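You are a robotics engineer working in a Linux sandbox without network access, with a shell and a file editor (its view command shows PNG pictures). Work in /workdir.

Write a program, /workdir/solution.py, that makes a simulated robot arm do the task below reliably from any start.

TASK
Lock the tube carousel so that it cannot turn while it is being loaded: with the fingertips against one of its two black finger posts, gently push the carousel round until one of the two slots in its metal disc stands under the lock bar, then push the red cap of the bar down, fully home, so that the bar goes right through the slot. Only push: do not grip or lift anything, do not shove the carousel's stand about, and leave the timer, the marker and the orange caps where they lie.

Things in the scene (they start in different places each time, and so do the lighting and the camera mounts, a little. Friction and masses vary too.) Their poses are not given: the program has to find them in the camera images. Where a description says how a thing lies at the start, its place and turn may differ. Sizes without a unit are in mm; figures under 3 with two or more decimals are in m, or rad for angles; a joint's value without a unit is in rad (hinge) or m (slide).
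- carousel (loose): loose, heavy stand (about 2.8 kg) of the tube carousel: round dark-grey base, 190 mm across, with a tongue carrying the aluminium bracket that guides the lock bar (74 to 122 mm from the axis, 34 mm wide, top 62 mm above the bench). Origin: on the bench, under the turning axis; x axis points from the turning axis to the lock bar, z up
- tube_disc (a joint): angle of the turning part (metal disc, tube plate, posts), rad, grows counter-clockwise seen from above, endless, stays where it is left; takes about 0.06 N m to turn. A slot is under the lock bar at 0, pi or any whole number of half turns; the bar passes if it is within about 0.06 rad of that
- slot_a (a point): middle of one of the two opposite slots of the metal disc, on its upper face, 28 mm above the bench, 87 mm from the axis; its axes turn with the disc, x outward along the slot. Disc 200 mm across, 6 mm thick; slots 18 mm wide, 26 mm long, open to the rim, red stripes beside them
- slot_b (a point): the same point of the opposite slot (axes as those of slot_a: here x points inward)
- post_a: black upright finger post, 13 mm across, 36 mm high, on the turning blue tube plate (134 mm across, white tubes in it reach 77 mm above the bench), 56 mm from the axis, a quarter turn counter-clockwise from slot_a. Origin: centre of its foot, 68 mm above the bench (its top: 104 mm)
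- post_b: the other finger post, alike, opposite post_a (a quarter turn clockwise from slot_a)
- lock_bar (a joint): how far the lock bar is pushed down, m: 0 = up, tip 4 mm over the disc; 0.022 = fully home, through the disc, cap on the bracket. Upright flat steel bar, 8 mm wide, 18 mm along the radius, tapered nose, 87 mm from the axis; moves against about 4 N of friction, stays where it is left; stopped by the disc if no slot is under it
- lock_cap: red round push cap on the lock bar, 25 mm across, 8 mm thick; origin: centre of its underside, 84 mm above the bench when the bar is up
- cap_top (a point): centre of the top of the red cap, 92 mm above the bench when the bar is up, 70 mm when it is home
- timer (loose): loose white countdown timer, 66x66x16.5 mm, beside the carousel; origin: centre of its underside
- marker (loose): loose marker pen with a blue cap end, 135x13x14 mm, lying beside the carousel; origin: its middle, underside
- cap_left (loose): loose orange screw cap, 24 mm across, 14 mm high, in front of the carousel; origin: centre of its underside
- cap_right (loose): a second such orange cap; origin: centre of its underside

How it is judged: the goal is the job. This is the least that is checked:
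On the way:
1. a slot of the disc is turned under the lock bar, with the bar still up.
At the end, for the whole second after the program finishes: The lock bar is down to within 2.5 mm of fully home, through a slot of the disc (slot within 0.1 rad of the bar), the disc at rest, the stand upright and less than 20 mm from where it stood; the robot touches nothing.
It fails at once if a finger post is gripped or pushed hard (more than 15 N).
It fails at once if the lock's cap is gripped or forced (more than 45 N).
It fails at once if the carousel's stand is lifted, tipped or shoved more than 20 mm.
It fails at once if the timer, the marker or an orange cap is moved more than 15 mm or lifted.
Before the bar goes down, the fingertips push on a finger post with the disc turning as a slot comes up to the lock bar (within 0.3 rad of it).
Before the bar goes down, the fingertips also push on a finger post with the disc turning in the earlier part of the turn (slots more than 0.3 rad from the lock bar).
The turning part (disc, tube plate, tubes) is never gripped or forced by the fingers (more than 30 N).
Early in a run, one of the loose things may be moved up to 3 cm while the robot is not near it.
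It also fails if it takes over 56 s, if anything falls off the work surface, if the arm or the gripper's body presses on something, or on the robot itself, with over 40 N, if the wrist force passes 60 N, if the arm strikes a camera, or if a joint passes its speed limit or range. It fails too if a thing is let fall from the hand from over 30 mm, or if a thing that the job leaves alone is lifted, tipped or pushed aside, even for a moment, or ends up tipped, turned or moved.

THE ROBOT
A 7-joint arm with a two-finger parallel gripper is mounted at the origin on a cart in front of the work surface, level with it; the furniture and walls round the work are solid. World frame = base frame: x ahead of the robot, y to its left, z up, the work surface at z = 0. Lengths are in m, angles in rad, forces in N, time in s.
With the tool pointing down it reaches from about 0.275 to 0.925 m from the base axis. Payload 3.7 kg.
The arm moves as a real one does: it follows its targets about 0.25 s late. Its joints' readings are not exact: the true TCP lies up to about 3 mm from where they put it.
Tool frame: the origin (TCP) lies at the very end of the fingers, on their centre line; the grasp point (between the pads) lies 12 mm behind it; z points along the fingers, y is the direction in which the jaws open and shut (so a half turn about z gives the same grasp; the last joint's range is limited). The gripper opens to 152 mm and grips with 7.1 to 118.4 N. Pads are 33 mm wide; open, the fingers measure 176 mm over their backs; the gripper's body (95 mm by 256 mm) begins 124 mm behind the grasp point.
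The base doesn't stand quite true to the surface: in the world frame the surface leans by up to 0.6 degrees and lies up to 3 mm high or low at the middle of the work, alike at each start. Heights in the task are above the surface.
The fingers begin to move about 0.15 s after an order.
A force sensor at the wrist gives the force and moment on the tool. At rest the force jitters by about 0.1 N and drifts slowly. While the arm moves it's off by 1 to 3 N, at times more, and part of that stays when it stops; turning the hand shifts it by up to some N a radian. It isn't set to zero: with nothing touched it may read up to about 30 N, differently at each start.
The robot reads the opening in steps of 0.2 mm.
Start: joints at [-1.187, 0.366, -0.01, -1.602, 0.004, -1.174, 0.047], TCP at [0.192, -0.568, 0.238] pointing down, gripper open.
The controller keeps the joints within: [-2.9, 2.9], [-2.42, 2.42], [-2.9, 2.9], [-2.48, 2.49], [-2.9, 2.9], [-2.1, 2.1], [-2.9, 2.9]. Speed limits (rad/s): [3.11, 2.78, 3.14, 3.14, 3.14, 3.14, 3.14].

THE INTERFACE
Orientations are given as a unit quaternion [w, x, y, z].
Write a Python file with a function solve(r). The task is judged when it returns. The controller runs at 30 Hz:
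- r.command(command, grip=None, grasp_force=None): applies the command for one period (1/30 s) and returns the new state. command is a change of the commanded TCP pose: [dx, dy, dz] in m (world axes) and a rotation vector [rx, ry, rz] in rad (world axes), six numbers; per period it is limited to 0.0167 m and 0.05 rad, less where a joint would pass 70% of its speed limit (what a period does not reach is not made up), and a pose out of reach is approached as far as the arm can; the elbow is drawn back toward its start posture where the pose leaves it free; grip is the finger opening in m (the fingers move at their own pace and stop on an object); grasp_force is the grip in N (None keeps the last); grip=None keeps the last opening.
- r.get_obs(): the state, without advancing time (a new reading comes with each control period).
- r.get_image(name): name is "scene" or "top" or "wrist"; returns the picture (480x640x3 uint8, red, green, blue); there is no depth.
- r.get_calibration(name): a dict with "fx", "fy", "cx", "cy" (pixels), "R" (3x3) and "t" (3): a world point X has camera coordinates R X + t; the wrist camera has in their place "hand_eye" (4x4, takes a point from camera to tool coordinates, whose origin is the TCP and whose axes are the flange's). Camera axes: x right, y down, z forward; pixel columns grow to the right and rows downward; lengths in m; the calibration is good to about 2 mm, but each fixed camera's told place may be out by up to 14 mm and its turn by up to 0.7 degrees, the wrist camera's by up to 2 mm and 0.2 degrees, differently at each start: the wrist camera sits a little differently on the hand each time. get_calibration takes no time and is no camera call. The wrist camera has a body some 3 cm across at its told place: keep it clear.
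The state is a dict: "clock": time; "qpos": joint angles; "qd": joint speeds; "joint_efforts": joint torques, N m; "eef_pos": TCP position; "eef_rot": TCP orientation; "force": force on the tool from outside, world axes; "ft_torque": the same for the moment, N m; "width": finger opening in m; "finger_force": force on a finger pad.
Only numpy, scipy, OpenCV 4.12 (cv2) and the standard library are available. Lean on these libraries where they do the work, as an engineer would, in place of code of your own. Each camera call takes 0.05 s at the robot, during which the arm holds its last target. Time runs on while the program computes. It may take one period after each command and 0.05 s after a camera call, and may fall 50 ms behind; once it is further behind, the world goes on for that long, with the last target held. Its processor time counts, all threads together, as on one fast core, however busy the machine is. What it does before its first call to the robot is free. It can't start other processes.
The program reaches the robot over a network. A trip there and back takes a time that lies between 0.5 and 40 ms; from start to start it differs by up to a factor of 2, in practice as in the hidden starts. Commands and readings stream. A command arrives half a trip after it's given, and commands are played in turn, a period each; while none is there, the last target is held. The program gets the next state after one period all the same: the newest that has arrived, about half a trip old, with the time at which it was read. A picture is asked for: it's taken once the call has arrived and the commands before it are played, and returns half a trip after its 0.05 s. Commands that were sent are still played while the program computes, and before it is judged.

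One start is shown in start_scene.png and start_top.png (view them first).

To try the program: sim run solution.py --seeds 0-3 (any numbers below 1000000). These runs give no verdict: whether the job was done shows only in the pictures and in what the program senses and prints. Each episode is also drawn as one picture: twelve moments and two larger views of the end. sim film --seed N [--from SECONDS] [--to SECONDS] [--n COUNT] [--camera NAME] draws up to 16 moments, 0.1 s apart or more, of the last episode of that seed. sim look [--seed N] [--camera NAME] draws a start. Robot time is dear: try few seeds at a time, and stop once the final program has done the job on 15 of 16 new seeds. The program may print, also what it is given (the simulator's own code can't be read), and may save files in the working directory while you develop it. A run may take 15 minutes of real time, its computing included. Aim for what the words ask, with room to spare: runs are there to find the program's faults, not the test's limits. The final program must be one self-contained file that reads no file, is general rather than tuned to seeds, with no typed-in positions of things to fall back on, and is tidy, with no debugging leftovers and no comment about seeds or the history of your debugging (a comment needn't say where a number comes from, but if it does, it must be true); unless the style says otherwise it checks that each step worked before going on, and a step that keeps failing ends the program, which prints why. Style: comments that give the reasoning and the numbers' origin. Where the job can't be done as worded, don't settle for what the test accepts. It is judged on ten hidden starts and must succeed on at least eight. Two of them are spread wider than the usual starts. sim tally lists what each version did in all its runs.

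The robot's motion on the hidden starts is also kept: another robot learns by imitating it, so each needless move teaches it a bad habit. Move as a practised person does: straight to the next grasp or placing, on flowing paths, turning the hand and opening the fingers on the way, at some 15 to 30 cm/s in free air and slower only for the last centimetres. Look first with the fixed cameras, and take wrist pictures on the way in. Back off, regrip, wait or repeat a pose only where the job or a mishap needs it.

View /workdir/start_scene.png

View /workdir/start_top.png

```bash
cd /workdir; ls -la; sim --help; sim run --help; sim look --help; sim film --help; nproc; python3 -c "import matplotlib; print('mpl')"
```

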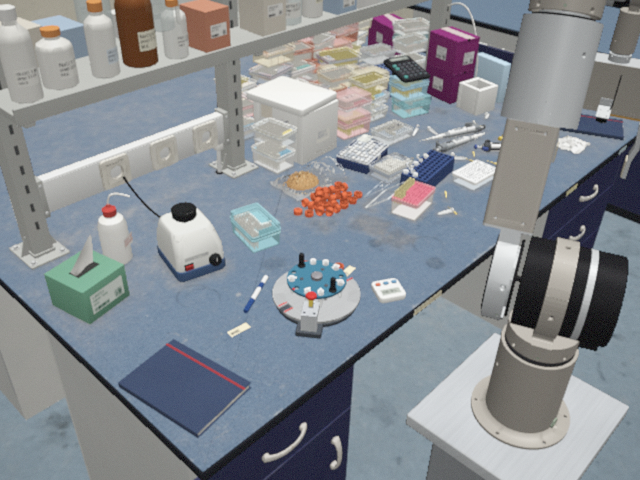

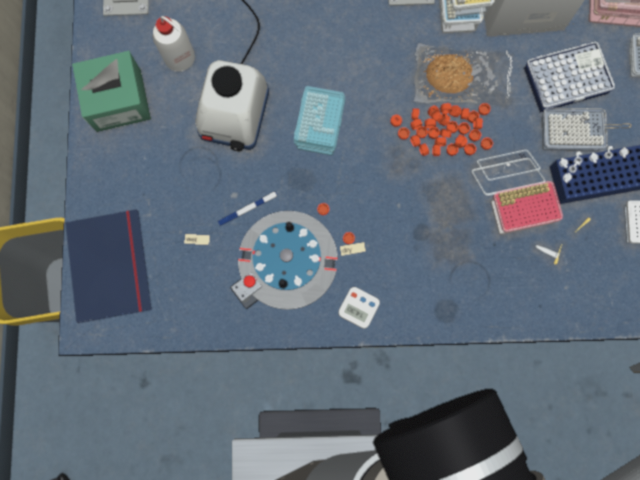

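```text
total 836
drwxr-xr-x  3 agent agent   4096 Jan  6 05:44 .
drwxr-xr-x 23 root  root    4096 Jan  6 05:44 ..
drwxr-xr-x  2 agent agent   4096 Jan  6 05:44 pics
-rw-r--r--  1 agent agent 503153 Jan  1  1970 start_scene.png
-rw-r--r--  1 agent agent 337989 Jan  1  1970 start_top.png
usage: sim [-h] {run,look,film,tally} ...

positional arguments:
  {run,look,film,tally}

options:
  -h, --help            show this help message and exit
usage: sim run [-h] [--seeds SEEDS] [--film] program

positional arguments:
  program

options:
  -h, --help     show this help message and exit
  --seeds SEEDS
  --film
usage: sim look [-h] [--seed SEED] [--camera CAMERA]

options:
  -h, --help       show this help message and exit
  --seed SEED
  --camera CAMERA
usage: sim film [-h] [--seed SEED] [--from START] [--to STOP] [--n N]
                [--camera CAMERA]

options:
  -h, --help       show this help message and exit
  --seed SEED
  --from START
  --to STOP
  --n N
  --camera CAMERA
4
Traceback (most recent call last):
  File "<string>", line 1, in <module>
    import matplotlib; print('mpl')
    ^^^^^^^^^^^^^^^^^
ModuleNotFoundError: No module named 'matplotlib'
```

```bash
cd /workdir; for s in 0 1 2 3 4 5; do sim look --seed $s --camera top; done; sim look --seed 0 --camera wrist; sim look --seed 0; ls pics; python3 -c "import cv2,scipy;print(cv2.__version__,scipy.__version__)"
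```

```text
picture: /workdir/pics/look_1.png
picture: /workdir/pics/look_2.png
picture: /workdir/pics/look_3.png
picture: /workdir/pics/look_4.png
picture: /workdir/pics/look_5.png
picture: /workdir/pics/look_6.png
picture: /workdir/pics/look_7.png
picture: /workdir/pics/look_8.png
look_1.png
look_2.png
look_3.png
look_4.png
look_5.png
look_6.png
look_7.png
look_8.png
4.12.0 1.16.1
```

```bash
cd /workdir; python3 -c "
import cv2,numpy as np
im=[cv2.imread(f'pics/look_{i}.png') for i in range(1,9)]
print([i.shape for i in im])
im=[cv2.resize(i,(640,480)) for i in im]
cv2.imwrite('m.png',np.vstack([np.hstack(im[:3]),np.hstack(im[3:6])]))
cv2.imwrite('m2.png',np.hstack(im[6:]))"
```

View /workdir/m.png

View /workdir/m2.png

```text
[(480, 640, 3), (480, 640, 3), (480, 640, 3), (480, 640, 3), (480, 640, 3), (480, 640, 3), (480, 640, 3), (480, 640, 3)]
```

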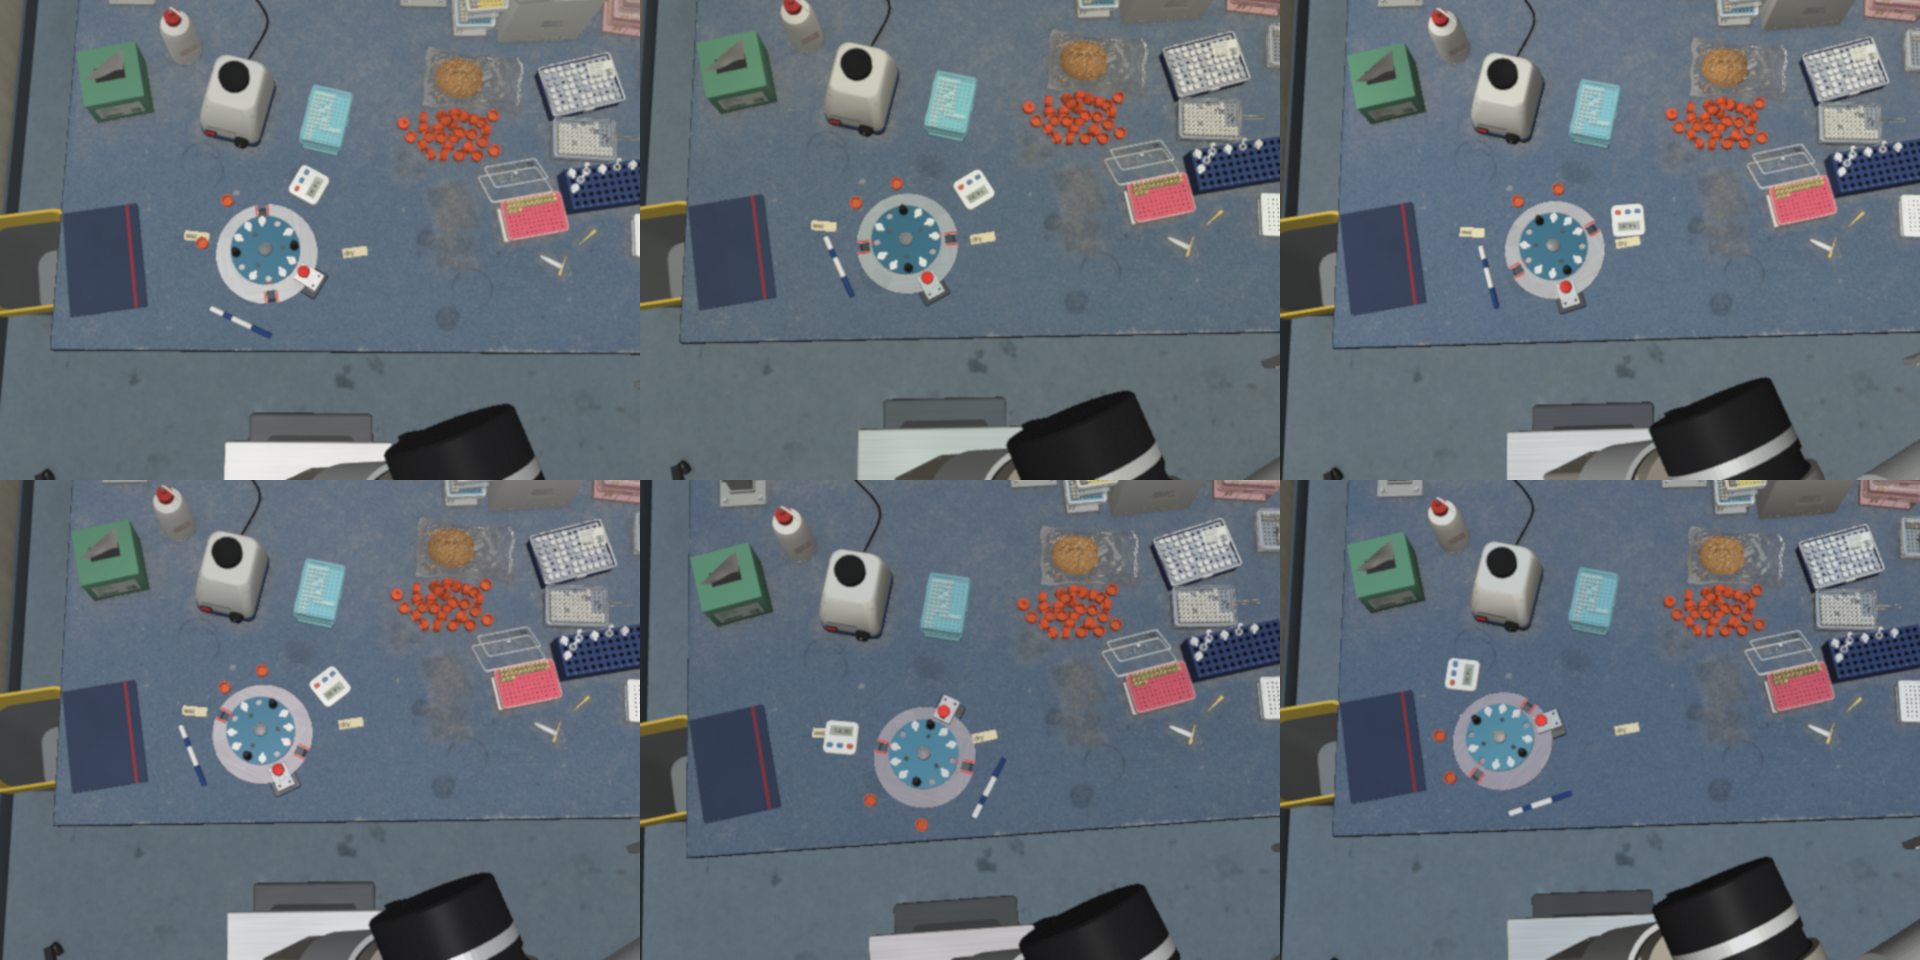

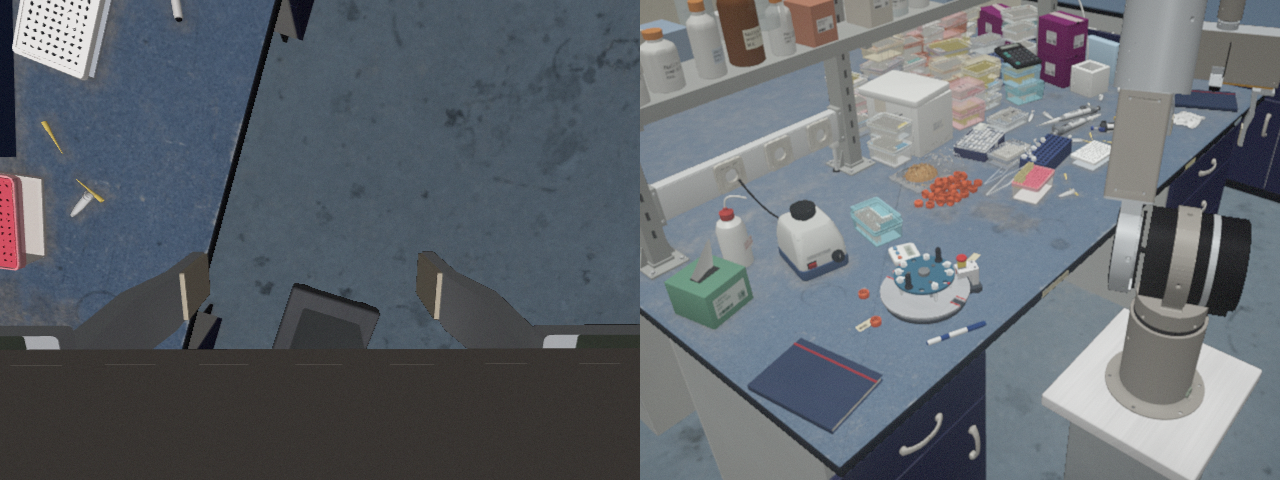

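```bash
cd /workdir; mkdir -p d; cat > probe.py <<'E'
import numpy as np, cv2, pickle
def solve(r):
    np.set_printoptions(precision=4,suppress=True)
    o=r.get_obs(); print(o)
    for n in ('scene','top','wrist'):
        print(n,r.get_calibration(n))
    pickle.dump({n:(r.get_image(n),r.get_calibration(n)) for n in ('scene','top','wrist')},open('d/p0.pkl','wb'))
    print(r.get_obs()['clock'])
E
sim run probe.py --seeds 0
```

```text
seed 0: ran (1.47 s)
  peaks (forces smoothed over 0.04 s; joint_speed as a share of its limit): {'wrist_N': 0.02, 'joint_speed': 0.0}
  printed:
    {'clock': 0.0, 'qpos': array([-1.1872,  0.3668, -0.01  , -1.6026,  0.004 , -1.1737,  0.0468]), 'qd': array([-0.002 , -0.0008, -0.0015, -0.0001,  0.0009,  0.003 ,  0.0004]), 'joint_efforts': array([  0.1495, -65.9272,  -2.2333,  28.7892,  -1.1237,   0.0213,
             0.0255]), 'eef_pos': array([ 0.192 , -0.5679,  0.2378]), 'eef_rot': array([-0.0005,  0.8124, -0.583 , -0.0006]), 'force': array([  5.3113,  10.0304, -16.7896]), 'ft_torque': array([ 0.3314, -0.0219,  0.0882]), 'finger_force': 0.0, 'width': 0.152482}
    scene {'fx': 652.3494901685146, 'fy': 652.3494901685146, 'cx': 323.1511840465215, 'cy': 242.95722403944546, 'R': array([[-0.7729, -0.6343, -0.0194],
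           [-0.3609,  0.4645, -0.8087],
           [ 0.5219, -0.618 , -0.588 ]]), 't': array([0.3516, 0.2614, 1.2531])}
    top {'fx': 690.5660502336849, 'fy': 690.5660502336849, 'cx': 316.8669613083455, 'cy': 238.88880575454863, 'R': array([[-0.0031, -1.    , -0.0005],
           [-0.9819,  0.0031, -0.1892],
           [ 0.1892, -0.0001, -0.9819]]), 't': array([-0.013 ,  0.5439,  1.2992])}
    wrist {'fx': 346.9678136434084, 'fy': 346.9678136434084, 'cx': 322.72853387838967, 'cy': 236.5455783663773, 'hand_eye': array([[-0.0008, -0.973 , -0.2307,  0.0834],
           [ 1.    , -0.0009,  0.0004,  0.0072],
           [-0.0006, -0.2307,  0.973 , -0.2428],
           [ 0.    ,  0.    ,  0.    ,  1.    ]])}
    0.1667
1 run
```

```bash
cd /workdir; python3 -c "
import cv2,numpy as np
c=[(266,253),(267,243),(274,249),(262,253),(285,277),(222,260)]
im=[cv2.resize(cv2.imread(f'pics/look_{i+1}.png')[y-70:y+70,x-70:x+70],None,fx=4,fy=4,interpolation=cv2.INTER_CUBIC) for i,(x,y) in enumerate(c)]
cv2.imwrite('m.png',np.vstack([np.hstack(im[:3]),np.hstack(im[3:6])]))
for i,(x,y) in enumerate(c):
  h=cv2.cvtColor(cv2.imread(f'pics/look_{i+1}.png'),cv2.COLOR_BGR2HSV)
  print(h[y-12,x-8],h[y-14,x+6],h[y-90,x-100],h[y-40,x-20])
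"
```

View /workdir/m.png

```text
[ 99 118 140] [100 120 140] [105  66 127] [ 60   1 193]
[ 98 123 126] [ 99 126 128] [103  60 115] [ 71  12 167]
[ 99 127 137] [100 128 136] [106  67 125] [ 90   1 179]
[100 111 154] [100 110 155] [106  71 129] [150   7 185]
[ 99 122 151] [ 99 122 152] [105  71 119] [123  14 162]
[ 99 120 157] [ 99 119 158] [106  75 122] [120  19 163]
```

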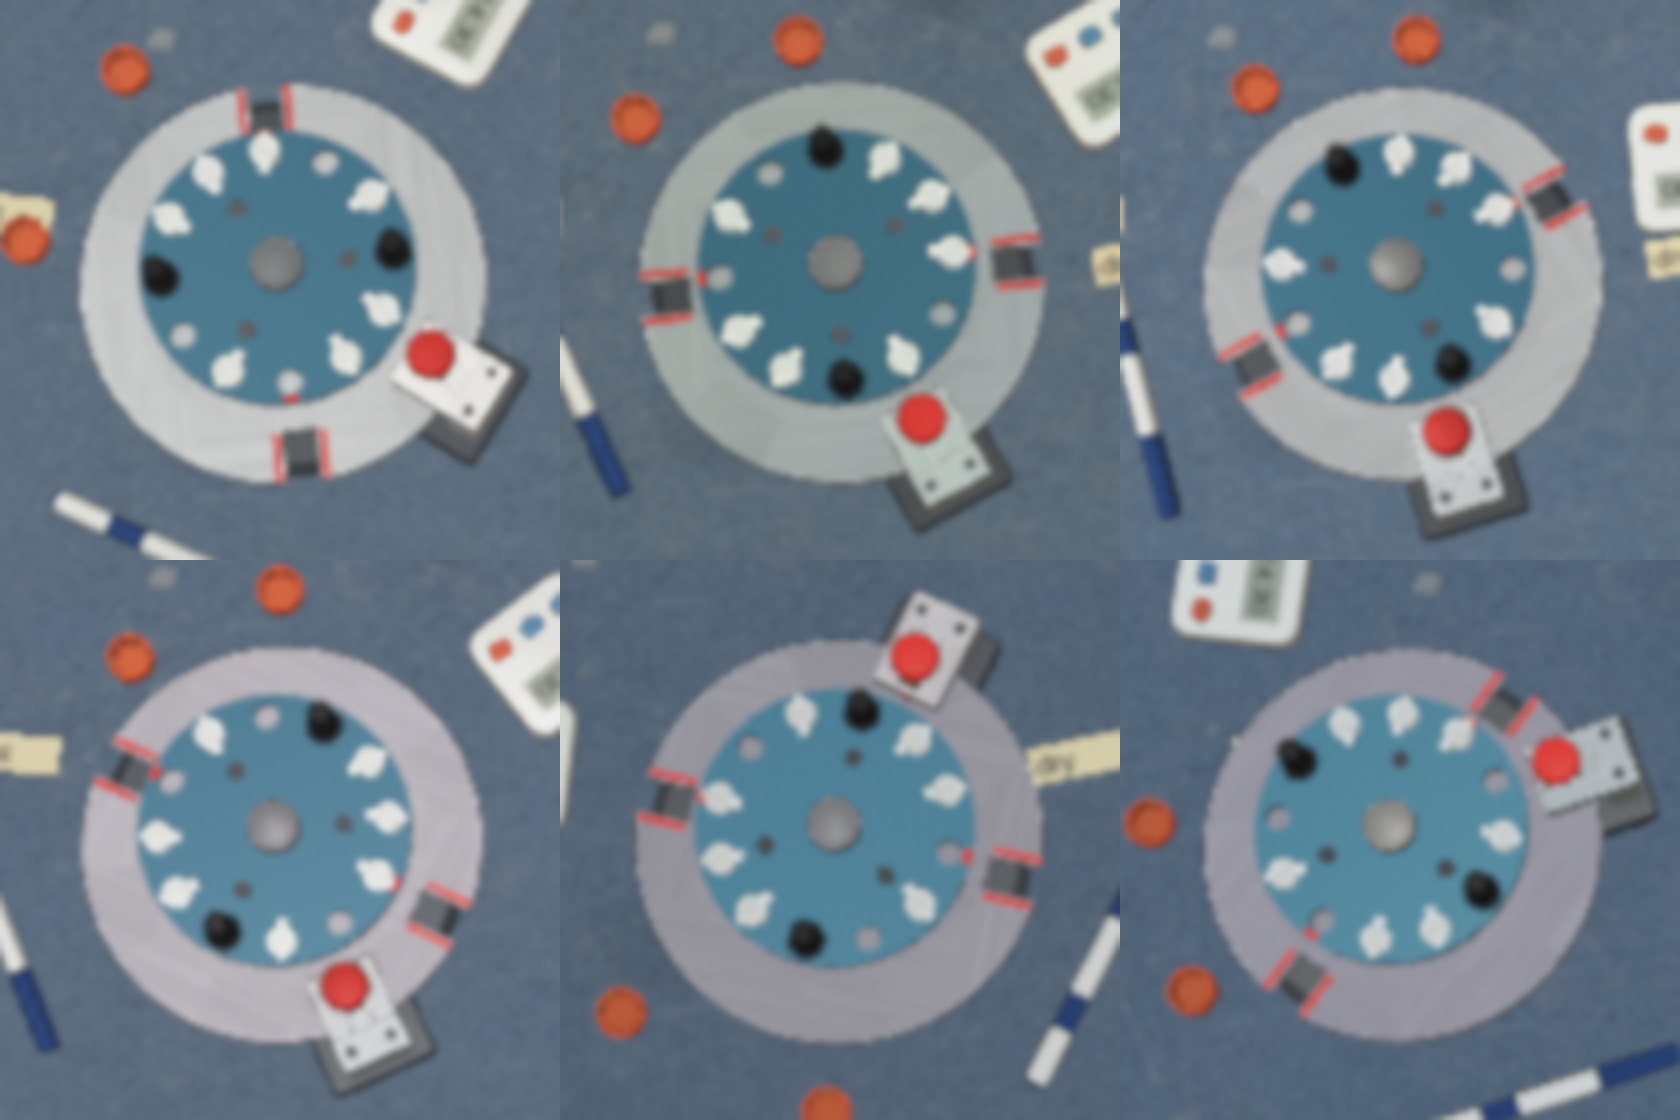

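```bash
cd /workdir; cat > vis.py <<'E'
import numpy as np, cv2
from scipy.spatial.transform import Rotation
class View:
    def __init__(s,img,cal,R,t):
        s.img=img; s.K=np.array([[cal['fx'],0,cal['cx']],[0,cal['fy'],cal['cy']],[0,0,1.]]); s.R=np.asarray(R); s.t=np.asarray(t)
    def project(s,X):
        p=(X@s.R.T+s.t)@s.K.T
        return p[...,:2]/p[...,2:]
    def sample(s,X):
        uv=s.project(X).astype(np.float32)
        sh=uv.shape[:-1]
        uv=uv.reshape(sh[0],-1,2)
        return cv2.remap(s.img,uv,None,cv2.INTER_LINEAR).reshape(*sh,3).astype(np.float32)
    def plan(s,z,corner,size,step):
        A=np.array([[step,0,corner[0]],[0,step,corner[1]],[0,0,z]])
        M=s.R@A; M[:,2]+=s.t
        return cv2.warpPerspective(s.img,s.K@M,size,flags=cv2.INTER_LINEAR|cv2.WARP_INVERSE_MAP).astype(np.float32)
def polar(c,r,a,z):
    r,a,z=np.broadcast_arrays(r,a,z)
    return np.stack([c[0]+r*np.cos(a),c[1]+r*np.sin(a),c[2]+z],-1)
def teal(p): return (p[...,1]-p[...,0])/(p.sum(-1)+30)
def red(p): return (p[...,0]-p[...,1]-2*np.abs(p[...,1]-p[...,2]))/(p.sum(-1)+30)
def coarse(v,corner,size,step=0.003):
    n=int(0.1/step); g=np.arange(-n,n+1)*step; rr=np.hypot(*np.meshgrid(g,g))
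    inner=((rr>0.015)&(rr<0.065)).astype(np.float32); ring=((rr>0.072)&(rr<0.097)).astype(np.float32)
    sc=cv2.filter2D(np.clip(teal(v.plan(0.068,corner,size,step)),0,0.2),-1,inner/inner.sum())-cv2.filter2D(np.abs(teal(v.plan(0.068,corner,size,step))),-1,ring/ring.sum())
    out=[]
    for k in range(3):
        _,m,_,(i,j)=cv2.minMaxLoc(sc); cv2.circle(sc,(i,j),n,-1,-1)
        c=np.array([corner[0]+i*step,corner[1]+j*step,0])
        a=np.arange(360)*np.pi/180
        def patch(r,z,rad):
            off=polar(np.zeros(3),rad*np.repeat([.4,.9],8),np.arange(16)*np.pi/4+.1,0)
            return v.sample(polar(c,r,a,z)[:,None]+off)
        rd=red(patch(0.087,0.092,0.012)).mean(1)
        dk=patch(0.056,0.098,0.007).max(-1).mean(1); dk=(dk[:180]+dk[180:])/2/np.median(dk)
        out.append((m,c,a[rd.argmax()],rd.max(),a[dk.argmin()],dk.min()))
    return out
E
cat > t1.py <<'E'
from vis import *
import pickle,time
np.set_printoptions(precision=3,suppress=True)
cal=pickle.load(open('d/p0.pkl','rb'))['top'][1]
for i in range(1,7):
    im=cv2.imread(f'pics/look_{i}.png')[...,::-1].copy()
    t=time.time();o=coarse(View(im,cal,cal['R'],cal['t']),(0.25,-0.45),(200,300));print(time.time()-t)
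    for x in o: print(np.hstack(x))
E
python3 t1.py
```

```text
0.018744945526123047
[0.072 0.52  0.084 0.    4.189 0.276 1.676 0.31 ]
[ 0.045  0.847  0.447  0.     5.445 -0.04   1.885  0.735]
[ 0.028  0.781 -0.03   0.     0.89  -0.088  1.379  0.779]
0.013538360595703125
[0.071 0.538 0.084 0.    3.665 0.289 0.105 0.289]
[ 0.031  0.808 -0.003  0.     4.643 -0.07   1.78   0.787]
[ 0.014  0.619 -0.15   0.     4.747 -0.013  0.733  0.949]
0.012794733047485352
[0.077 0.526 0.069 0.    3.438 0.263 0.506 0.3  ]
[ 0.044  0.847  0.447  0.     4.102 -0.063  1.937  0.724]
[ 0.025  0.793 -0.009  0.     5.76  -0.096  1.815  0.842]
0.013603687286376953
[0.057 0.517 0.093 0.    3.56  0.253 2.705 0.302]
[ 0.042  0.847  0.447  0.     4.171 -0.047  1.99   0.729]
[ 0.025  0.793 -0.018  0.     0.908 -0.098  1.763  0.814]
0.013659477233886719
[0.081 0.472 0.051 0.    5.829 0.287 2.915 0.324]
[ 0.046  0.847  0.447  0.     1.937 -0.091  2.793  0.962]
[ 0.03   0.769  0.009  0.     5.777 -0.105  1.85   0.82 ]
0.014128923416137695
[0.073 0.505 0.171 0.    5.079 0.272 0.942 0.306]
[ 0.057  0.847  0.447  0.     3.718 -0.074  1.588  0.708]
[ 0.026  0.781 -0.003  0.     5.725 -0.122  1.414  0.854]
```

```bash
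cd /workdir; (cat vis.py; cat <<'E'
import pickle
def solve(r):
    np.set_printoptions(precision=4,suppress=True)
    cal=r.get_calibration('top'); wc=r.get_calibration('wrist')
    o=r.get_obs(); log=[]; pics=[]
    top=r.get_image('top')
    m,c,lock,_,post,_=max(coarse(View(top,cal,cal['R'],cal['t']),(0.25,-0.45),(200,300)),key=lambda x:x[0]+x[3])
    print(c,lock,post)
    st=dict(p=o['eef_pos'].copy(),R=Rotation.from_quat(o['eef_rot'],scalar_first=True))
    x=st['R'].as_matrix()[:,0]; st['yaw']=np.arctan2(x[1],x[0])
    def down(y): return Rotation.from_euler('xz',[np.pi,y])
    def pic():
        t0=r.get_obs()['clock']; im=r.get_image('wrist'); o=r.get_obs(); pics.append((im,t0,o))
    def go(p,yaw,T,snap=()):
        p0=st['p'].copy(); y0=st['yaw']; n=int(T*30)
        for i in range(1,n+1):
            s=i/n; s=s*s*(3-2*s)
            q=p0+(p-p0)*s; R=down(y0+(yaw-y0)*s)
            o=r.command(np.r_[q-st['p'],(R*st['R'].inv()).as_rotvec()],grip=0.0,grasp_force=20)
            st['p']=q; st['R']=R; log.append((q,y0+(yaw-y0)*s,o))
            if i in [int(k*n) for k in snap]: pic()
        st['yaw']=yaw
    a=post if np.cos(post-lock)<0 else post+np.pi
    sg=np.sign(np.sin(a-lock))
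    b=a+sg*0.45
    yaw=(b+np.pi/2)%np.pi-np.pi/2
    p=polar(c,0.056,b,0.17)
    go(p,yaw,3.2,(0.6,0.7,0.8,0.9)); go(p,yaw,0.7); pic()
    p=polar(c,0.056,b,0.125); go(p,yaw,0.6);go(p,yaw,0.6); pic()
    y2=yaw-np.pi*np.sign(yaw)*0.75
    go(p,y2,2.6);go(p,y2,0.6); pic()
    pickle.dump(dict(log=log,pics=pics,wc=wc,c=c,lock=lock,post=post),open('d/p1.pkl','wb'))
E
) > probe.py; sim run probe.py --seeds 0; python3 -c "
import pickle,cv2,numpy as np
np.set_printoptions(precision=4,suppress=True,linewidth=200)
d=pickle.load(open('d/p1.pkl','rb'))
im=[p[0][...,::-1] for p in d['pics']]
cv2.imwrite('m.png',np.vstack([np.hstack(im[1:4]),np.hstack(im[4:7])]))
for p in d['pics']: print(p[1],p[2]['clock'],p[2]['eef_pos'])
for q,y,o in d['log'][::4]: print(round(o['clock'],3),q,o['eef_pos']-q,o['force'].round(1),round(o['width'],4),o['qpos'][[0,6]])
"
```

View /workdir/m.png

```text
seed 0: ran (10.08 s)
  peaks (forces smoothed over 0.04 s; joint_speed as a share of its limit): {'wrist_N': 1.85, 'joint_speed': 0.38}
  printed:
    [0.52  0.084 0.   ] 4.1887902047863905 1.6755160819145563
seed 0 drawn, picture: /workdir/pics/film_2_0.png
1 run
1.9583 2.0167 [ 0.385  -0.182   0.2025]
2.35 2.4083 [ 0.4317 -0.0747  0.1934]
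2.7083 2.775 [0.4736 0.0117 0.1849]
3.1083 3.1667 [0.5123 0.0842 0.178 ]
4.2 4.2583 [0.5392 0.1357 0.1708]
5.4583 5.525 [0.5358 0.1352 0.1243]
8.725 8.7833 [0.5412 0.1377 0.1254]
0.092 [ 0.1921 -0.5677  0.2377] [-0.0001 -0.0002  0.    ] [  5.2  10.  -16.7] 0.1525 [-1.1872  0.0468]
0.225 [ 0.1947 -0.5624  0.2372] [-0.0027 -0.0055  0.0005] [  5.5  10.1 -17. ] 0.1522 [-1.1872  0.0468]
0.358 [ 0.2005 -0.5505  0.2361] [-0.0085 -0.0175  0.0024] [  5.1  10.1 -16. ] 0.1298 [-1.1872  0.0432]
0.492 [ 0.2093 -0.5327  0.2344] [-0.0155 -0.0295  0.004 ] [  4.5   9.7 -16.7] 0.1001 [-1.1817  0.029 ]
0.625 [ 0.2207 -0.5095  0.2321] [-0.0191 -0.0382  0.0046] [  3.4   9.9 -17.6] 0.07 [-1.1671  0.0047]
0.758 [ 0.2345 -0.4815  0.2295] [-0.0226 -0.0469  0.0055] [  1.9   8.  -15.7] 0.0399 [-1.1455 -0.029 ]
0.892 [ 0.2503 -0.4495  0.2264] [-0.0261 -0.0552  0.0065] [  3.5   8.6 -18.6] 0.0098 [-1.1181 -0.0703]
1.025 [ 0.2678 -0.4139  0.223 ] [-0.0295 -0.0627  0.0074] [  6.5  10.9 -16.8] 0.0005 [-1.0842 -0.1173]
1.158 [ 0.2868 -0.3754  0.2193] [-0.0322 -0.069   0.0081] [  4.4  10.  -16.8] 0.0005 [-1.0431 -0.1676]
1.292 [ 0.3069 -0.3346  0.2153] [-0.0345 -0.0742  0.0088] [  1.6   8.7 -17. ] 0.0005 [-0.9945 -0.2191]
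1.425 [ 0.3278 -0.2921  0.2112] [-0.0362 -0.0783  0.0093] [  3.5   8.8 -19.3] 0.0005 [-0.9383 -0.2697]
1.558 [ 0.3492 -0.2486  0.2071] [-0.0373 -0.0812  0.0096] [  1.4  10.5 -16.3] 0.0005 [-0.875  -0.3177]
1.692 [ 0.3709 -0.2046  0.2028] [-0.0381 -0.0831  0.0099] [  2.6   8.4 -17.8] 0.0005 [-0.8052 -0.362 ]
1.825 [ 0.3925 -0.1608  0.1986] [-0.0383 -0.0839  0.0099] [  2.4   9.4 -16.6] 0.0005 [-0.7304 -0.4023]
1.958 [ 0.4137 -0.1177  0.1945] [-0.038  -0.0831  0.0098] [  3.9   6.8 -17.2] 0.0005 [-0.6525 -0.4387]
2.15 [ 0.4342 -0.076   0.1905] [-0.0302 -0.0669  0.0097] [  1.2  10.1 -18. ] 0.0005 [-0.5473 -0.4822]
2.283 [ 0.4538 -0.0363  0.1866] [-0.0343 -0.0736  0.0124] [  3.5   9.1 -15.3] 0.0005 [-0.4857 -0.508 ]
2.475 [0.472  0.0008 0.1831] [-0.032  -0.0569  0.008 ] [  1.5   9.5 -17.4] 0.0005 [-0.389  -0.5487]
2.608 [0.4887 0.0347 0.1798] [-0.0344 -0.0608  0.0082] [  1.3   6.  -17.6] 0.0005 [-0.3354 -0.5731]
2.808 [0.5036 0.0648 0.1769] [-0.0259 -0.0452  0.0072] [  3.    7.  -17.6] 0.0005 [-0.2541 -0.6164]
2.942 [0.5162 0.0905 0.1744] [-0.0259 -0.0451  0.0069] [  2.6   7.4 -17.4] 0.0005 [-0.2103 -0.6415]
3.075 [0.5263 0.1111 0.1725] [-0.0225 -0.0429  0.0071] [  2.4   7.6 -15.8] 0.0005 [-0.1705 -0.6684]
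3.267 [0.5337 0.126  0.171 ] [-0.0142 -0.0265  0.0054] [  3.    6.7 -15.9] 0.0005 [-0.1143 -0.7081]
3.4 [0.538  0.1347 0.1702] [-0.0108 -0.0197  0.004 ] [  1.7   4.9 -16.2] 0.0005 [-0.0859 -0.7299]
3.533 [0.539  0.1367 0.17  ] [-0.0056 -0.0077  0.0023] [  3.5   7.1 -18.3] 0.0005 [-0.0585 -0.7502]
3.667 [0.539  0.1367 0.17  ] [-0.0021 -0.0024  0.001 ] [  2.5   5.9 -17.5] 0.0005 [-0.0344 -0.7659]
3.8 [0.539  0.1367 0.17  ] [-0.     -0.0024  0.0009] [  2.7   5.4 -16.9] 0.0005 [-0.0143 -0.7769]
3.933 [0.539  0.1367 0.17  ] [ 0.0009 -0.0027  0.0012] [  2.1   5.8 -17.4] 0.0005 [ 0.0035 -0.7856]
4.067 [0.539  0.1367 0.17  ] [ 0.0005 -0.0017  0.001 ] [  2.3   5.9 -16.4] 0.0005 [ 0.0202 -0.7932]
4.2 [0.539  0.1367 0.17  ] [ 0.0004 -0.0012  0.0009] [  2.5   5.8 -16.7] 0.0005 [ 0.036  -0.8002]
4.392 [0.539  0.1367 0.1643] [ 0.0001 -0.0009  0.0064] [  2.5   5.8 -17. ] 0.0005 [ 0.0558 -0.8088]
4.525 [0.539  0.1367 0.1512] [-0.0013 -0.0013  0.0178] [  3.    6.2 -16.5] 0.0005 [ 0.0675 -0.813 ]
4.658 [0.539  0.1367 0.1367] [ 0.0026 -0.0001  0.0268] [  2.6   4.8 -16.8] 0.0005 [ 0.0814 -0.8157]
4.792 [0.539  0.1367 0.1265] [0.0039 0.0005 0.0247] [  2.3   5.4 -17.3] 0.0005 [ 0.0966 -0.8173]
4.925 [0.539  0.1367 0.125 ] [ 0.0013 -0.0001  0.0122] [  2.8   5.9 -17.2] 0.0005 [ 0.1113 -0.819 ]
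5.058 [0.539  0.1367 0.125 ] [ 0.0002 -0.0004  0.0043] [  2.6   5.1 -18. ] 0.0005 [ 0.1243 -0.8225]
5.192 [0.539  0.1367 0.125 ] [ 0.0001 -0.0004  0.0019] [  2.3   4.9 -16.9] 0.0005 [ 0.1355 -0.8274]
5.325 [0.539  0.1367 0.125 ] [-0.0008 -0.0008  0.0009] [  2.6   5.6 -17.3] 0.0005 [ 0.1457 -0.8327]
5.458 [0.539  0.1367 0.125 ] [-0.0023 -0.0013 -0.0002] [  2.2   5.2 -16.6] 0.0005 [ 0.1553 -0.8381]
5.658 [0.539  0.1367 0.125 ] [-0.0038 -0.0018 -0.0012] [  2.2   5.5 -17. ] 0.0005 [ 0.1677 -0.8448]
5.792 [0.539  0.1367 0.125 ] [-0.0017 -0.001  -0.0002] [  2.9   5.1 -16.5] 0.0005 [ 0.1754 -0.845 ]
5.925 [0.539  0.1367 0.125 ] [-0.0006 -0.0006  0.0003] [  3.1   5.5 -16. ] 0.0005 [ 0.1873 -0.8218]
6.058 [0.539  0.1367 0.125 ] [-0.0002 -0.0006  0.0005] [  2.7   6.1 -17. ] 0.0005 [ 0.2039 -0.775 ]
6.192 [0.539  0.1367 0.125 ] [-0.0001 -0.0004  0.0004] [  2.2   5.3 -16.7] 0.0005 [ 0.2244 -0.7039]
6.325 [0.539  0.1367 0.125 ] [ 0.0001 -0.0003  0.0004] [  1.2   5.8 -15.7] 0.0005 [ 0.248  -0.6102]
6.458 [0.539  0.1367 0.125 ] [ 0.0004 -0.0001  0.0004] [  1.7   6.4 -17.4] 0.0005 [ 0.2742 -0.497 ]
6.592 [0.539  0.1367 0.125 ] [0.0008 0.0001 0.0004] [  1.4   6.5 -17.7] 0.0005 [ 0.302  -0.3675]
6.725 [0.539  0.1367 0.125 ] [0.0013 0.0002 0.0003] [  2.6   7.2 -16.4] 0.0005 [ 0.3309 -0.2252]
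6.858 [0.539  0.1367 0.125 ] [0.002  0.0004 0.0003] [  2.5   7.6 -15.8] 0.0005 [ 0.3601 -0.0736]
6.992 [0.539  0.1367 0.125 ] [0.0029 0.0006 0.0003] [  2.3   8.1 -16.6] 0.0005 [0.389  0.0841]
7.125 [0.539  0.1367 0.125 ] [0.0028 0.0005 0.0003] [  1.5   9.5 -15.5] 0.0005 [0.4169 0.2442]
7.258 [0.539  0.1367 0.125 ] [0.0028 0.0004 0.0003] [  2.3  10.  -17.5] 0.0005 [0.4433 0.4033]
7.392 [0.539  0.1367 0.125 ] [0.0028 0.0003 0.0003] [  2.5  10.1 -15.1] 0.0005 [0.4675 0.5582]
7.525 [0.539  0.1367 0.125 ] [0.0028 0.0002 0.0003] [  3.6  10.6 -17. ] 0.0005 [0.4891 0.7056]
7.658 [0.539  0.1367 0.125 ] [0.0029 0.0001 0.0003] [  3.1   9.7 -17.1] 0.0005 [0.5075 0.842 ]
7.792 [0.539  0.1367 0.125 ] [0.0029 0.0001 0.0004] [  4.1  10.9 -16.7] 0.0005 [0.5223 0.9643]
7.925 [0.539  0.1367 0.125 ] [ 0.003  -0.      0.0004] [  4.1  11.4 -16.1] 0.0005 [0.5331 1.0692]
8.058 [0.539  0.1367 0.125 ] [ 0.003  -0.0001  0.0004] [  4.8  10.7 -17.3] 0.0005 [0.5396 1.1532]
8.192 [0.539  0.1367 0.125 ] [ 0.003  -0.0002  0.0004] [  4.6  10.6 -16.6] 0.0005 [0.5412 1.2131]
8.325 [0.539  0.1367 0.125 ] [ 0.0025 -0.0003  0.0004] [  4.5   8.3 -16. ] 0.0005 [0.5412 1.2479]
8.458 [0.539  0.1367 0.125 ] [ 0.0013  0.0026 -0.0006] [  4.4  10.4 -16.6] 0.0005 [0.5378 1.266 ]
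8.592 [0.539  0.1367 0.125 ] [ 0.002   0.0026 -0.0015] [  4.9  10.4 -17.6] 0.0005 [0.5281 1.2766]
8.725 [0.539  0.1367 0.125 ] [0.0029 0.0017 0.0001] [  5.8  10.4 -16.3] 0.0005 [0.5174 1.2843]
```

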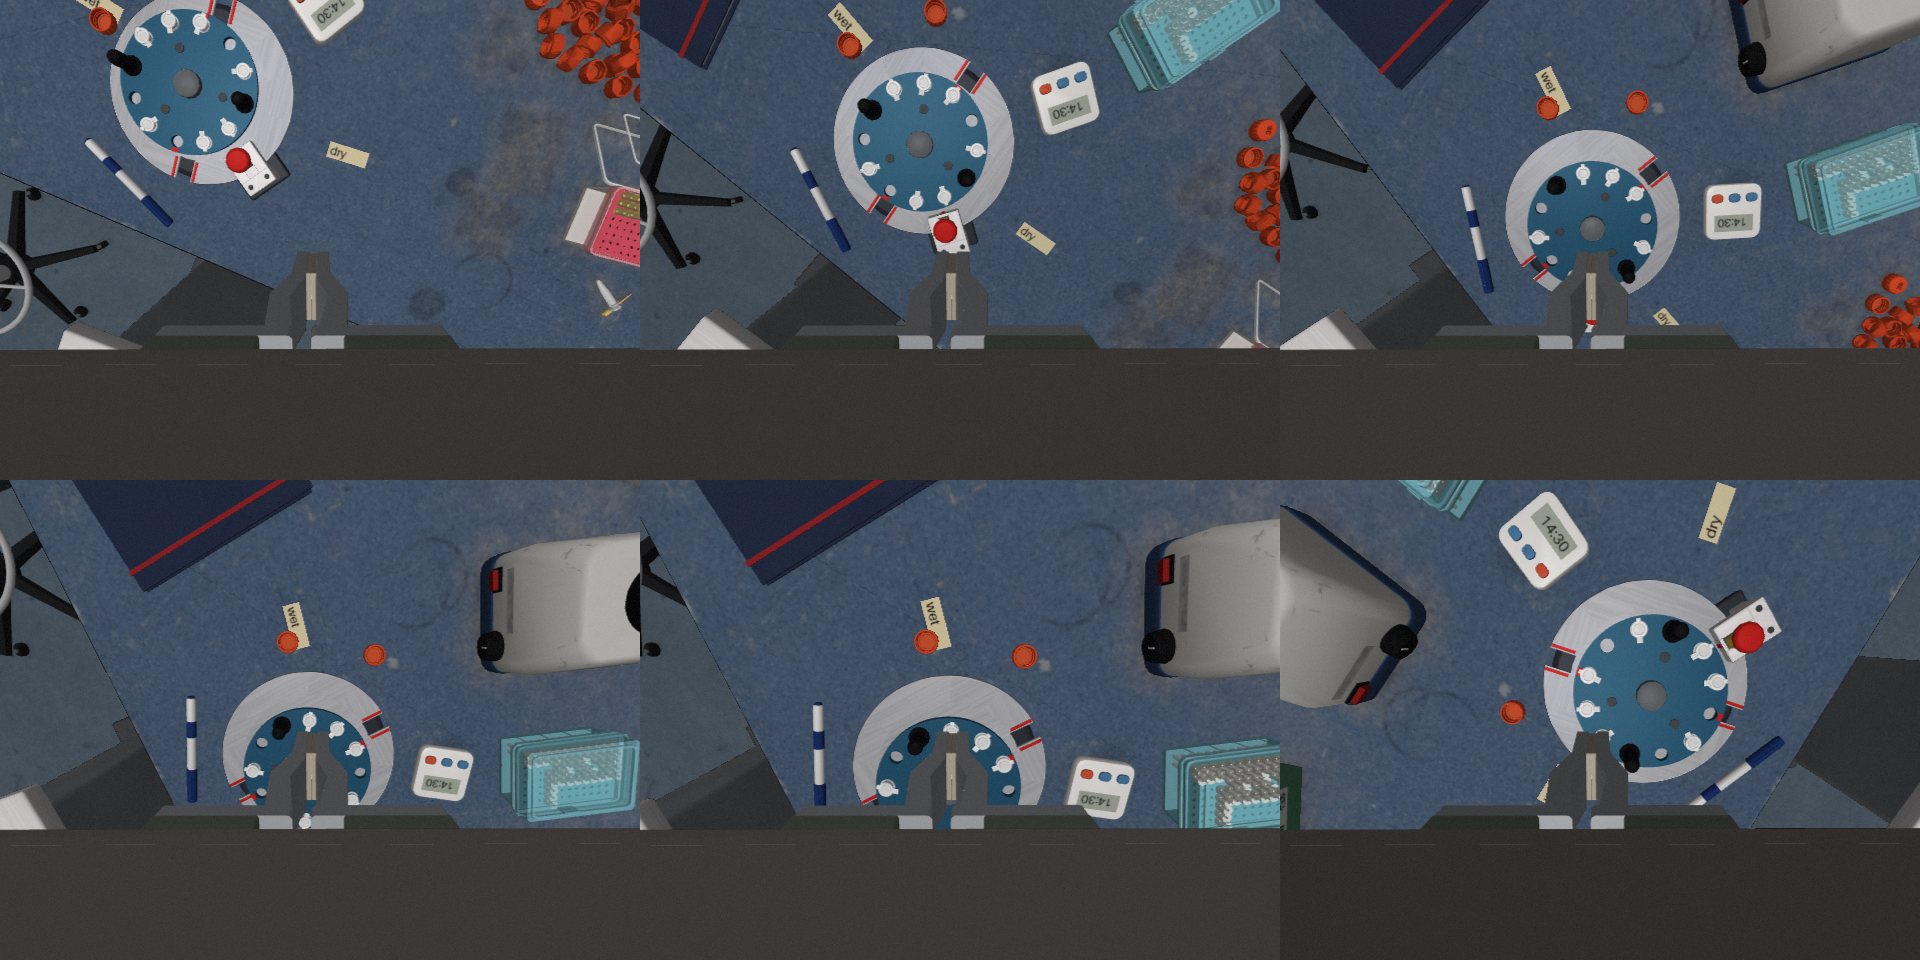

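View /workdir/pics/film_2_0.png

```bash
cd /workdir; python3 -c "
import pickle,cv2,numpy as np
from scipy.spatial.transform import Rotation as Ro
np.set_printoptions(precision=3,suppress=True,linewidth=200)
d=pickle.load(open('d/p1.pkl','rb'))
for q,y,o in d['log'][::6]: print(round(o['clock'],3),o['qpos'],round(y,3),(Ro.from_quat(o['eef_rot'],scalar_first=True)*Ro.from_euler('xz',[np.pi,y]).inv()).as_rotvec())
im=[p[0][...,::-1] for p in d['pics']]
cv2.imwrite('m.png',cv2.resize(im[6][80:360,220:520],None,fx=4,fy=4,interpolation=cv2.INTER_CUBIC))
"
```

View /workdir/m.png

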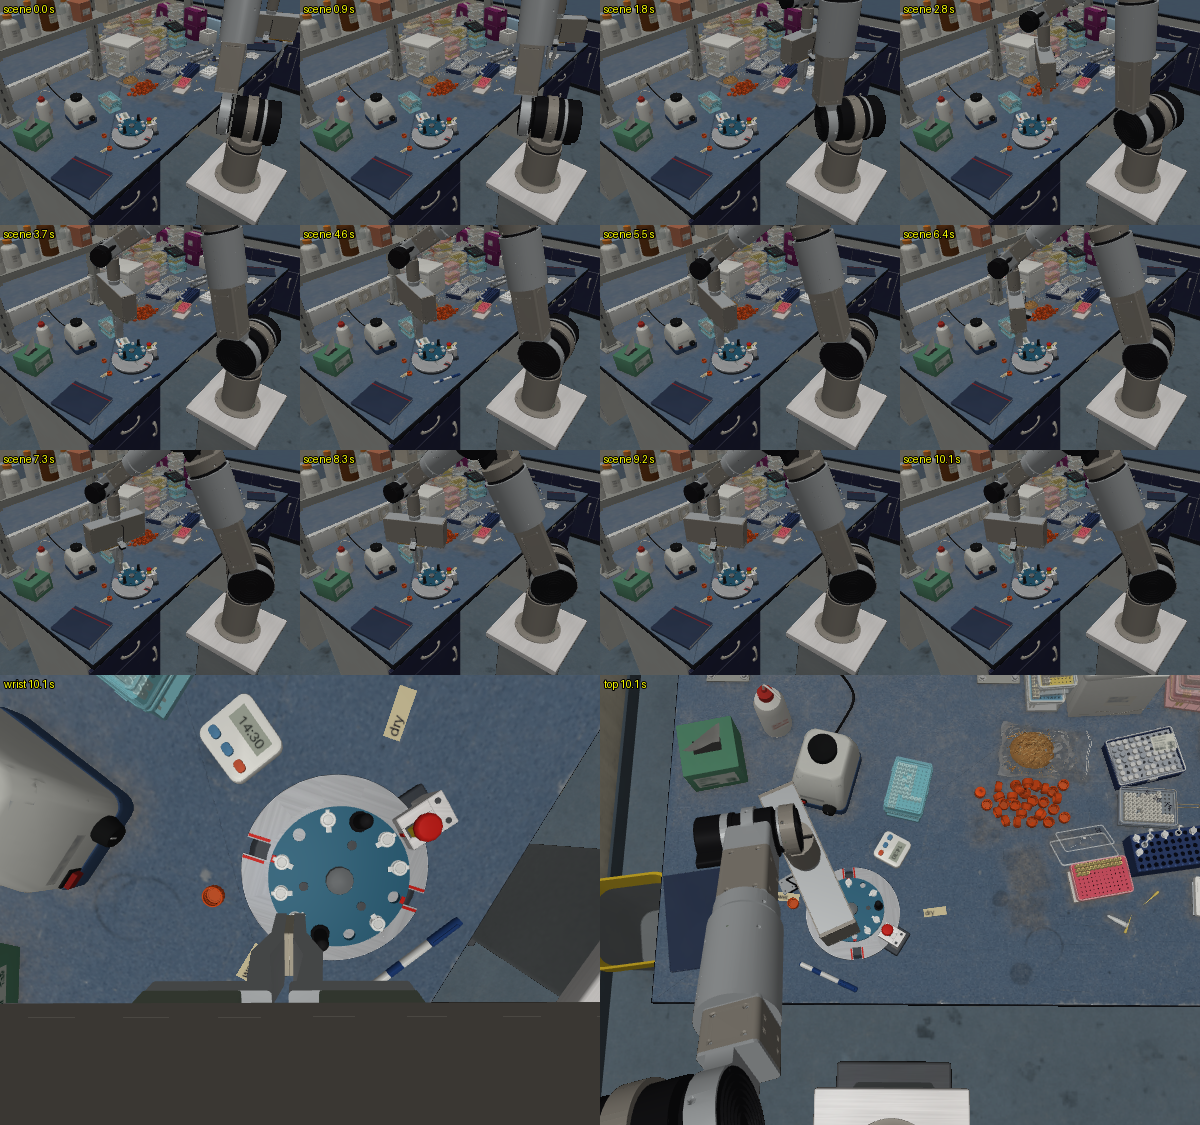

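```text
0.092 [-1.187  0.367 -0.01  -1.603  0.004 -1.174  0.047] -1.244 [ 0.001  0.    -0.001]
0.292 [-1.187  0.367 -0.01  -1.603  0.004 -1.174  0.047] -1.207 [ 0.001  0.    -0.037]
0.492 [-1.182  0.355 -0.009 -1.618  0.004 -1.166  0.029] -1.121 [-0.002 -0.002 -0.099]
0.692 [-1.157  0.325  0.005 -1.667 -0.    -1.147 -0.011] -0.993 [-0.001 -0.002 -0.148]
0.892 [-1.118  0.283  0.024 -1.733 -0.006 -1.123 -0.07 ] -0.83 [-0.001 -0.002 -0.192]
1.092 [-1.065  0.233  0.05  -1.812 -0.011 -1.095 -0.142] -0.638 [-0.001 -0.003 -0.23 ]
1.292 [-0.994  0.179  0.083 -1.893 -0.015 -1.067 -0.219] -0.427 [-0.001 -0.003 -0.259]
1.492 [-0.908  0.129  0.125 -1.969 -0.016 -1.042 -0.294] -0.202 [-0.    -0.004 -0.279]
1.692 [-0.805  0.089  0.175 -2.032 -0.016 -1.019 -0.362] 0.029 [-0.    -0.004 -0.29 ]
1.892 [-0.692  0.065  0.23  -2.075 -0.016 -0.999 -0.421] 0.259 [ 0.    -0.004 -0.291]
2.15 [-0.547  0.061  0.301 -2.097 -0.022 -0.979 -0.482] 0.48 [-0.001 -0.007 -0.233]
2.35 [-0.452  0.071  0.344 -2.098 -0.034 -0.969 -0.522] 0.685 [-0.004 -0.008 -0.254]
2.608 [-0.335  0.112  0.393 -2.075 -0.057 -0.962 -0.573] 0.868 [-0.003 -0.002 -0.207]
2.875 [-0.23   0.165  0.427 -2.028 -0.087 -0.962 -0.629] 1.021 [-0.002 -0.004 -0.149]
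3.075 [-0.17   0.202  0.44  -1.991 -0.108 -0.962 -0.668] 1.136 [-0.    -0.009 -0.144]
3.333 [-0.1    0.251  0.444 -1.939 -0.131 -0.972 -0.719] 1.206 [ 0.001 -0.006 -0.081]
3.533 [-0.059  0.28   0.44  -1.907 -0.139 -0.981 -0.75 ] 1.226 [ 0.004 -0.003 -0.032]
3.733 [-0.024  0.294  0.411 -1.888 -0.14  -0.985 -0.772] 1.226 [ 0.001 -0.001 -0.005]
3.933 [ 0.003  0.299  0.379 -1.879 -0.136 -0.986 -0.786] 1.226 [-0.003 -0.003  0.002]
4.133 [ 0.028  0.302  0.348 -1.872 -0.123 -0.986 -0.797] 1.226 [-0.    -0.002  0.001]
4.392 [ 0.056  0.306  0.313 -1.865 -0.111 -0.986 -0.809] 1.226 [ 0.001 -0.001  0.   ]
4.592 [ 0.074  0.314  0.291 -1.864 -0.106 -0.98  -0.815] 1.226 [-0.     0.002 -0.   ]
4.792 [ 0.097  0.336  0.263 -1.874 -0.105 -0.939 -0.817] 1.226 [ 0.003 -0.005 -0.001]
4.992 [ 0.118  0.359  0.237 -1.892 -0.103 -0.903 -0.821] 1.226 [ 0.001  0.001 -0.   ]
5.192 [ 0.135  0.367  0.215 -1.895 -0.097 -0.89  -0.827] 1.226 [ 0.001 -0.     0.   ]
5.392 [ 0.151  0.369  0.196 -1.895 -0.089 -0.887 -0.835] 1.226 [0.001 0.001 0.   ]
5.658 [ 0.168  0.373  0.174 -1.893 -0.08  -0.887 -0.845] 1.208 [-0.001  0.005  0.018]
5.858 [ 0.181  0.375  0.157 -1.886 -0.072 -0.887 -0.836] 1.119 [0.001 0.001 0.09 ]
6.058 [ 0.204  0.379  0.127 -1.878 -0.059 -0.887 -0.775] 0.969 [ 0.001 -0.     0.165]
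6.258 [ 0.236  0.386  0.086 -1.869 -0.04  -0.887 -0.66 ] 0.769 [ 0.001 -0.001  0.231]
6.458 [ 0.274  0.394  0.036 -1.858 -0.016 -0.887 -0.497] 0.533 [ 0.002 -0.002  0.282]
6.658 [ 0.316  0.404 -0.019 -1.846  0.011 -0.887 -0.298] 0.273 [ 0.001 -0.004  0.317]
6.858 [ 0.36   0.416 -0.077 -1.834  0.041 -0.887 -0.074] 0.002 [ 0.001 -0.007  0.336]
7.058 [ 0.403  0.428 -0.135 -1.821  0.072 -0.888  0.164] -0.266 [ 0.001 -0.009  0.338]
7.258 [ 0.443  0.441 -0.189 -1.809  0.102 -0.892  0.403] -0.52 [ 0.    -0.009  0.324]
7.458 [ 0.479  0.454 -0.238 -1.798  0.131 -0.897  0.633] -0.745 [-0.    -0.008  0.295]
7.658 [ 0.507  0.466 -0.279 -1.789  0.156 -0.901  0.842] -0.93 [-0.001 -0.008  0.249]
7.858 [ 0.528  0.474 -0.309 -1.782  0.175 -0.904  1.019] -1.061 [-0.001 -0.008  0.186]
8.058 [ 0.54   0.479 -0.325 -1.778  0.185 -0.906  1.153] -1.126 [-0.001 -0.008  0.108]
8.258 [ 0.541  0.48  -0.328 -1.778  0.186 -0.907  1.233] -1.131 [-0.001 -0.008  0.031]
8.458 [ 0.538  0.48  -0.318 -1.778  0.184 -0.91   1.266] -1.131 [ 0.    -0.003  0.005]
8.658 [ 0.523  0.477 -0.297 -1.778  0.169 -0.91   1.281] -1.131 [-0.001 -0.002  0.003]
```

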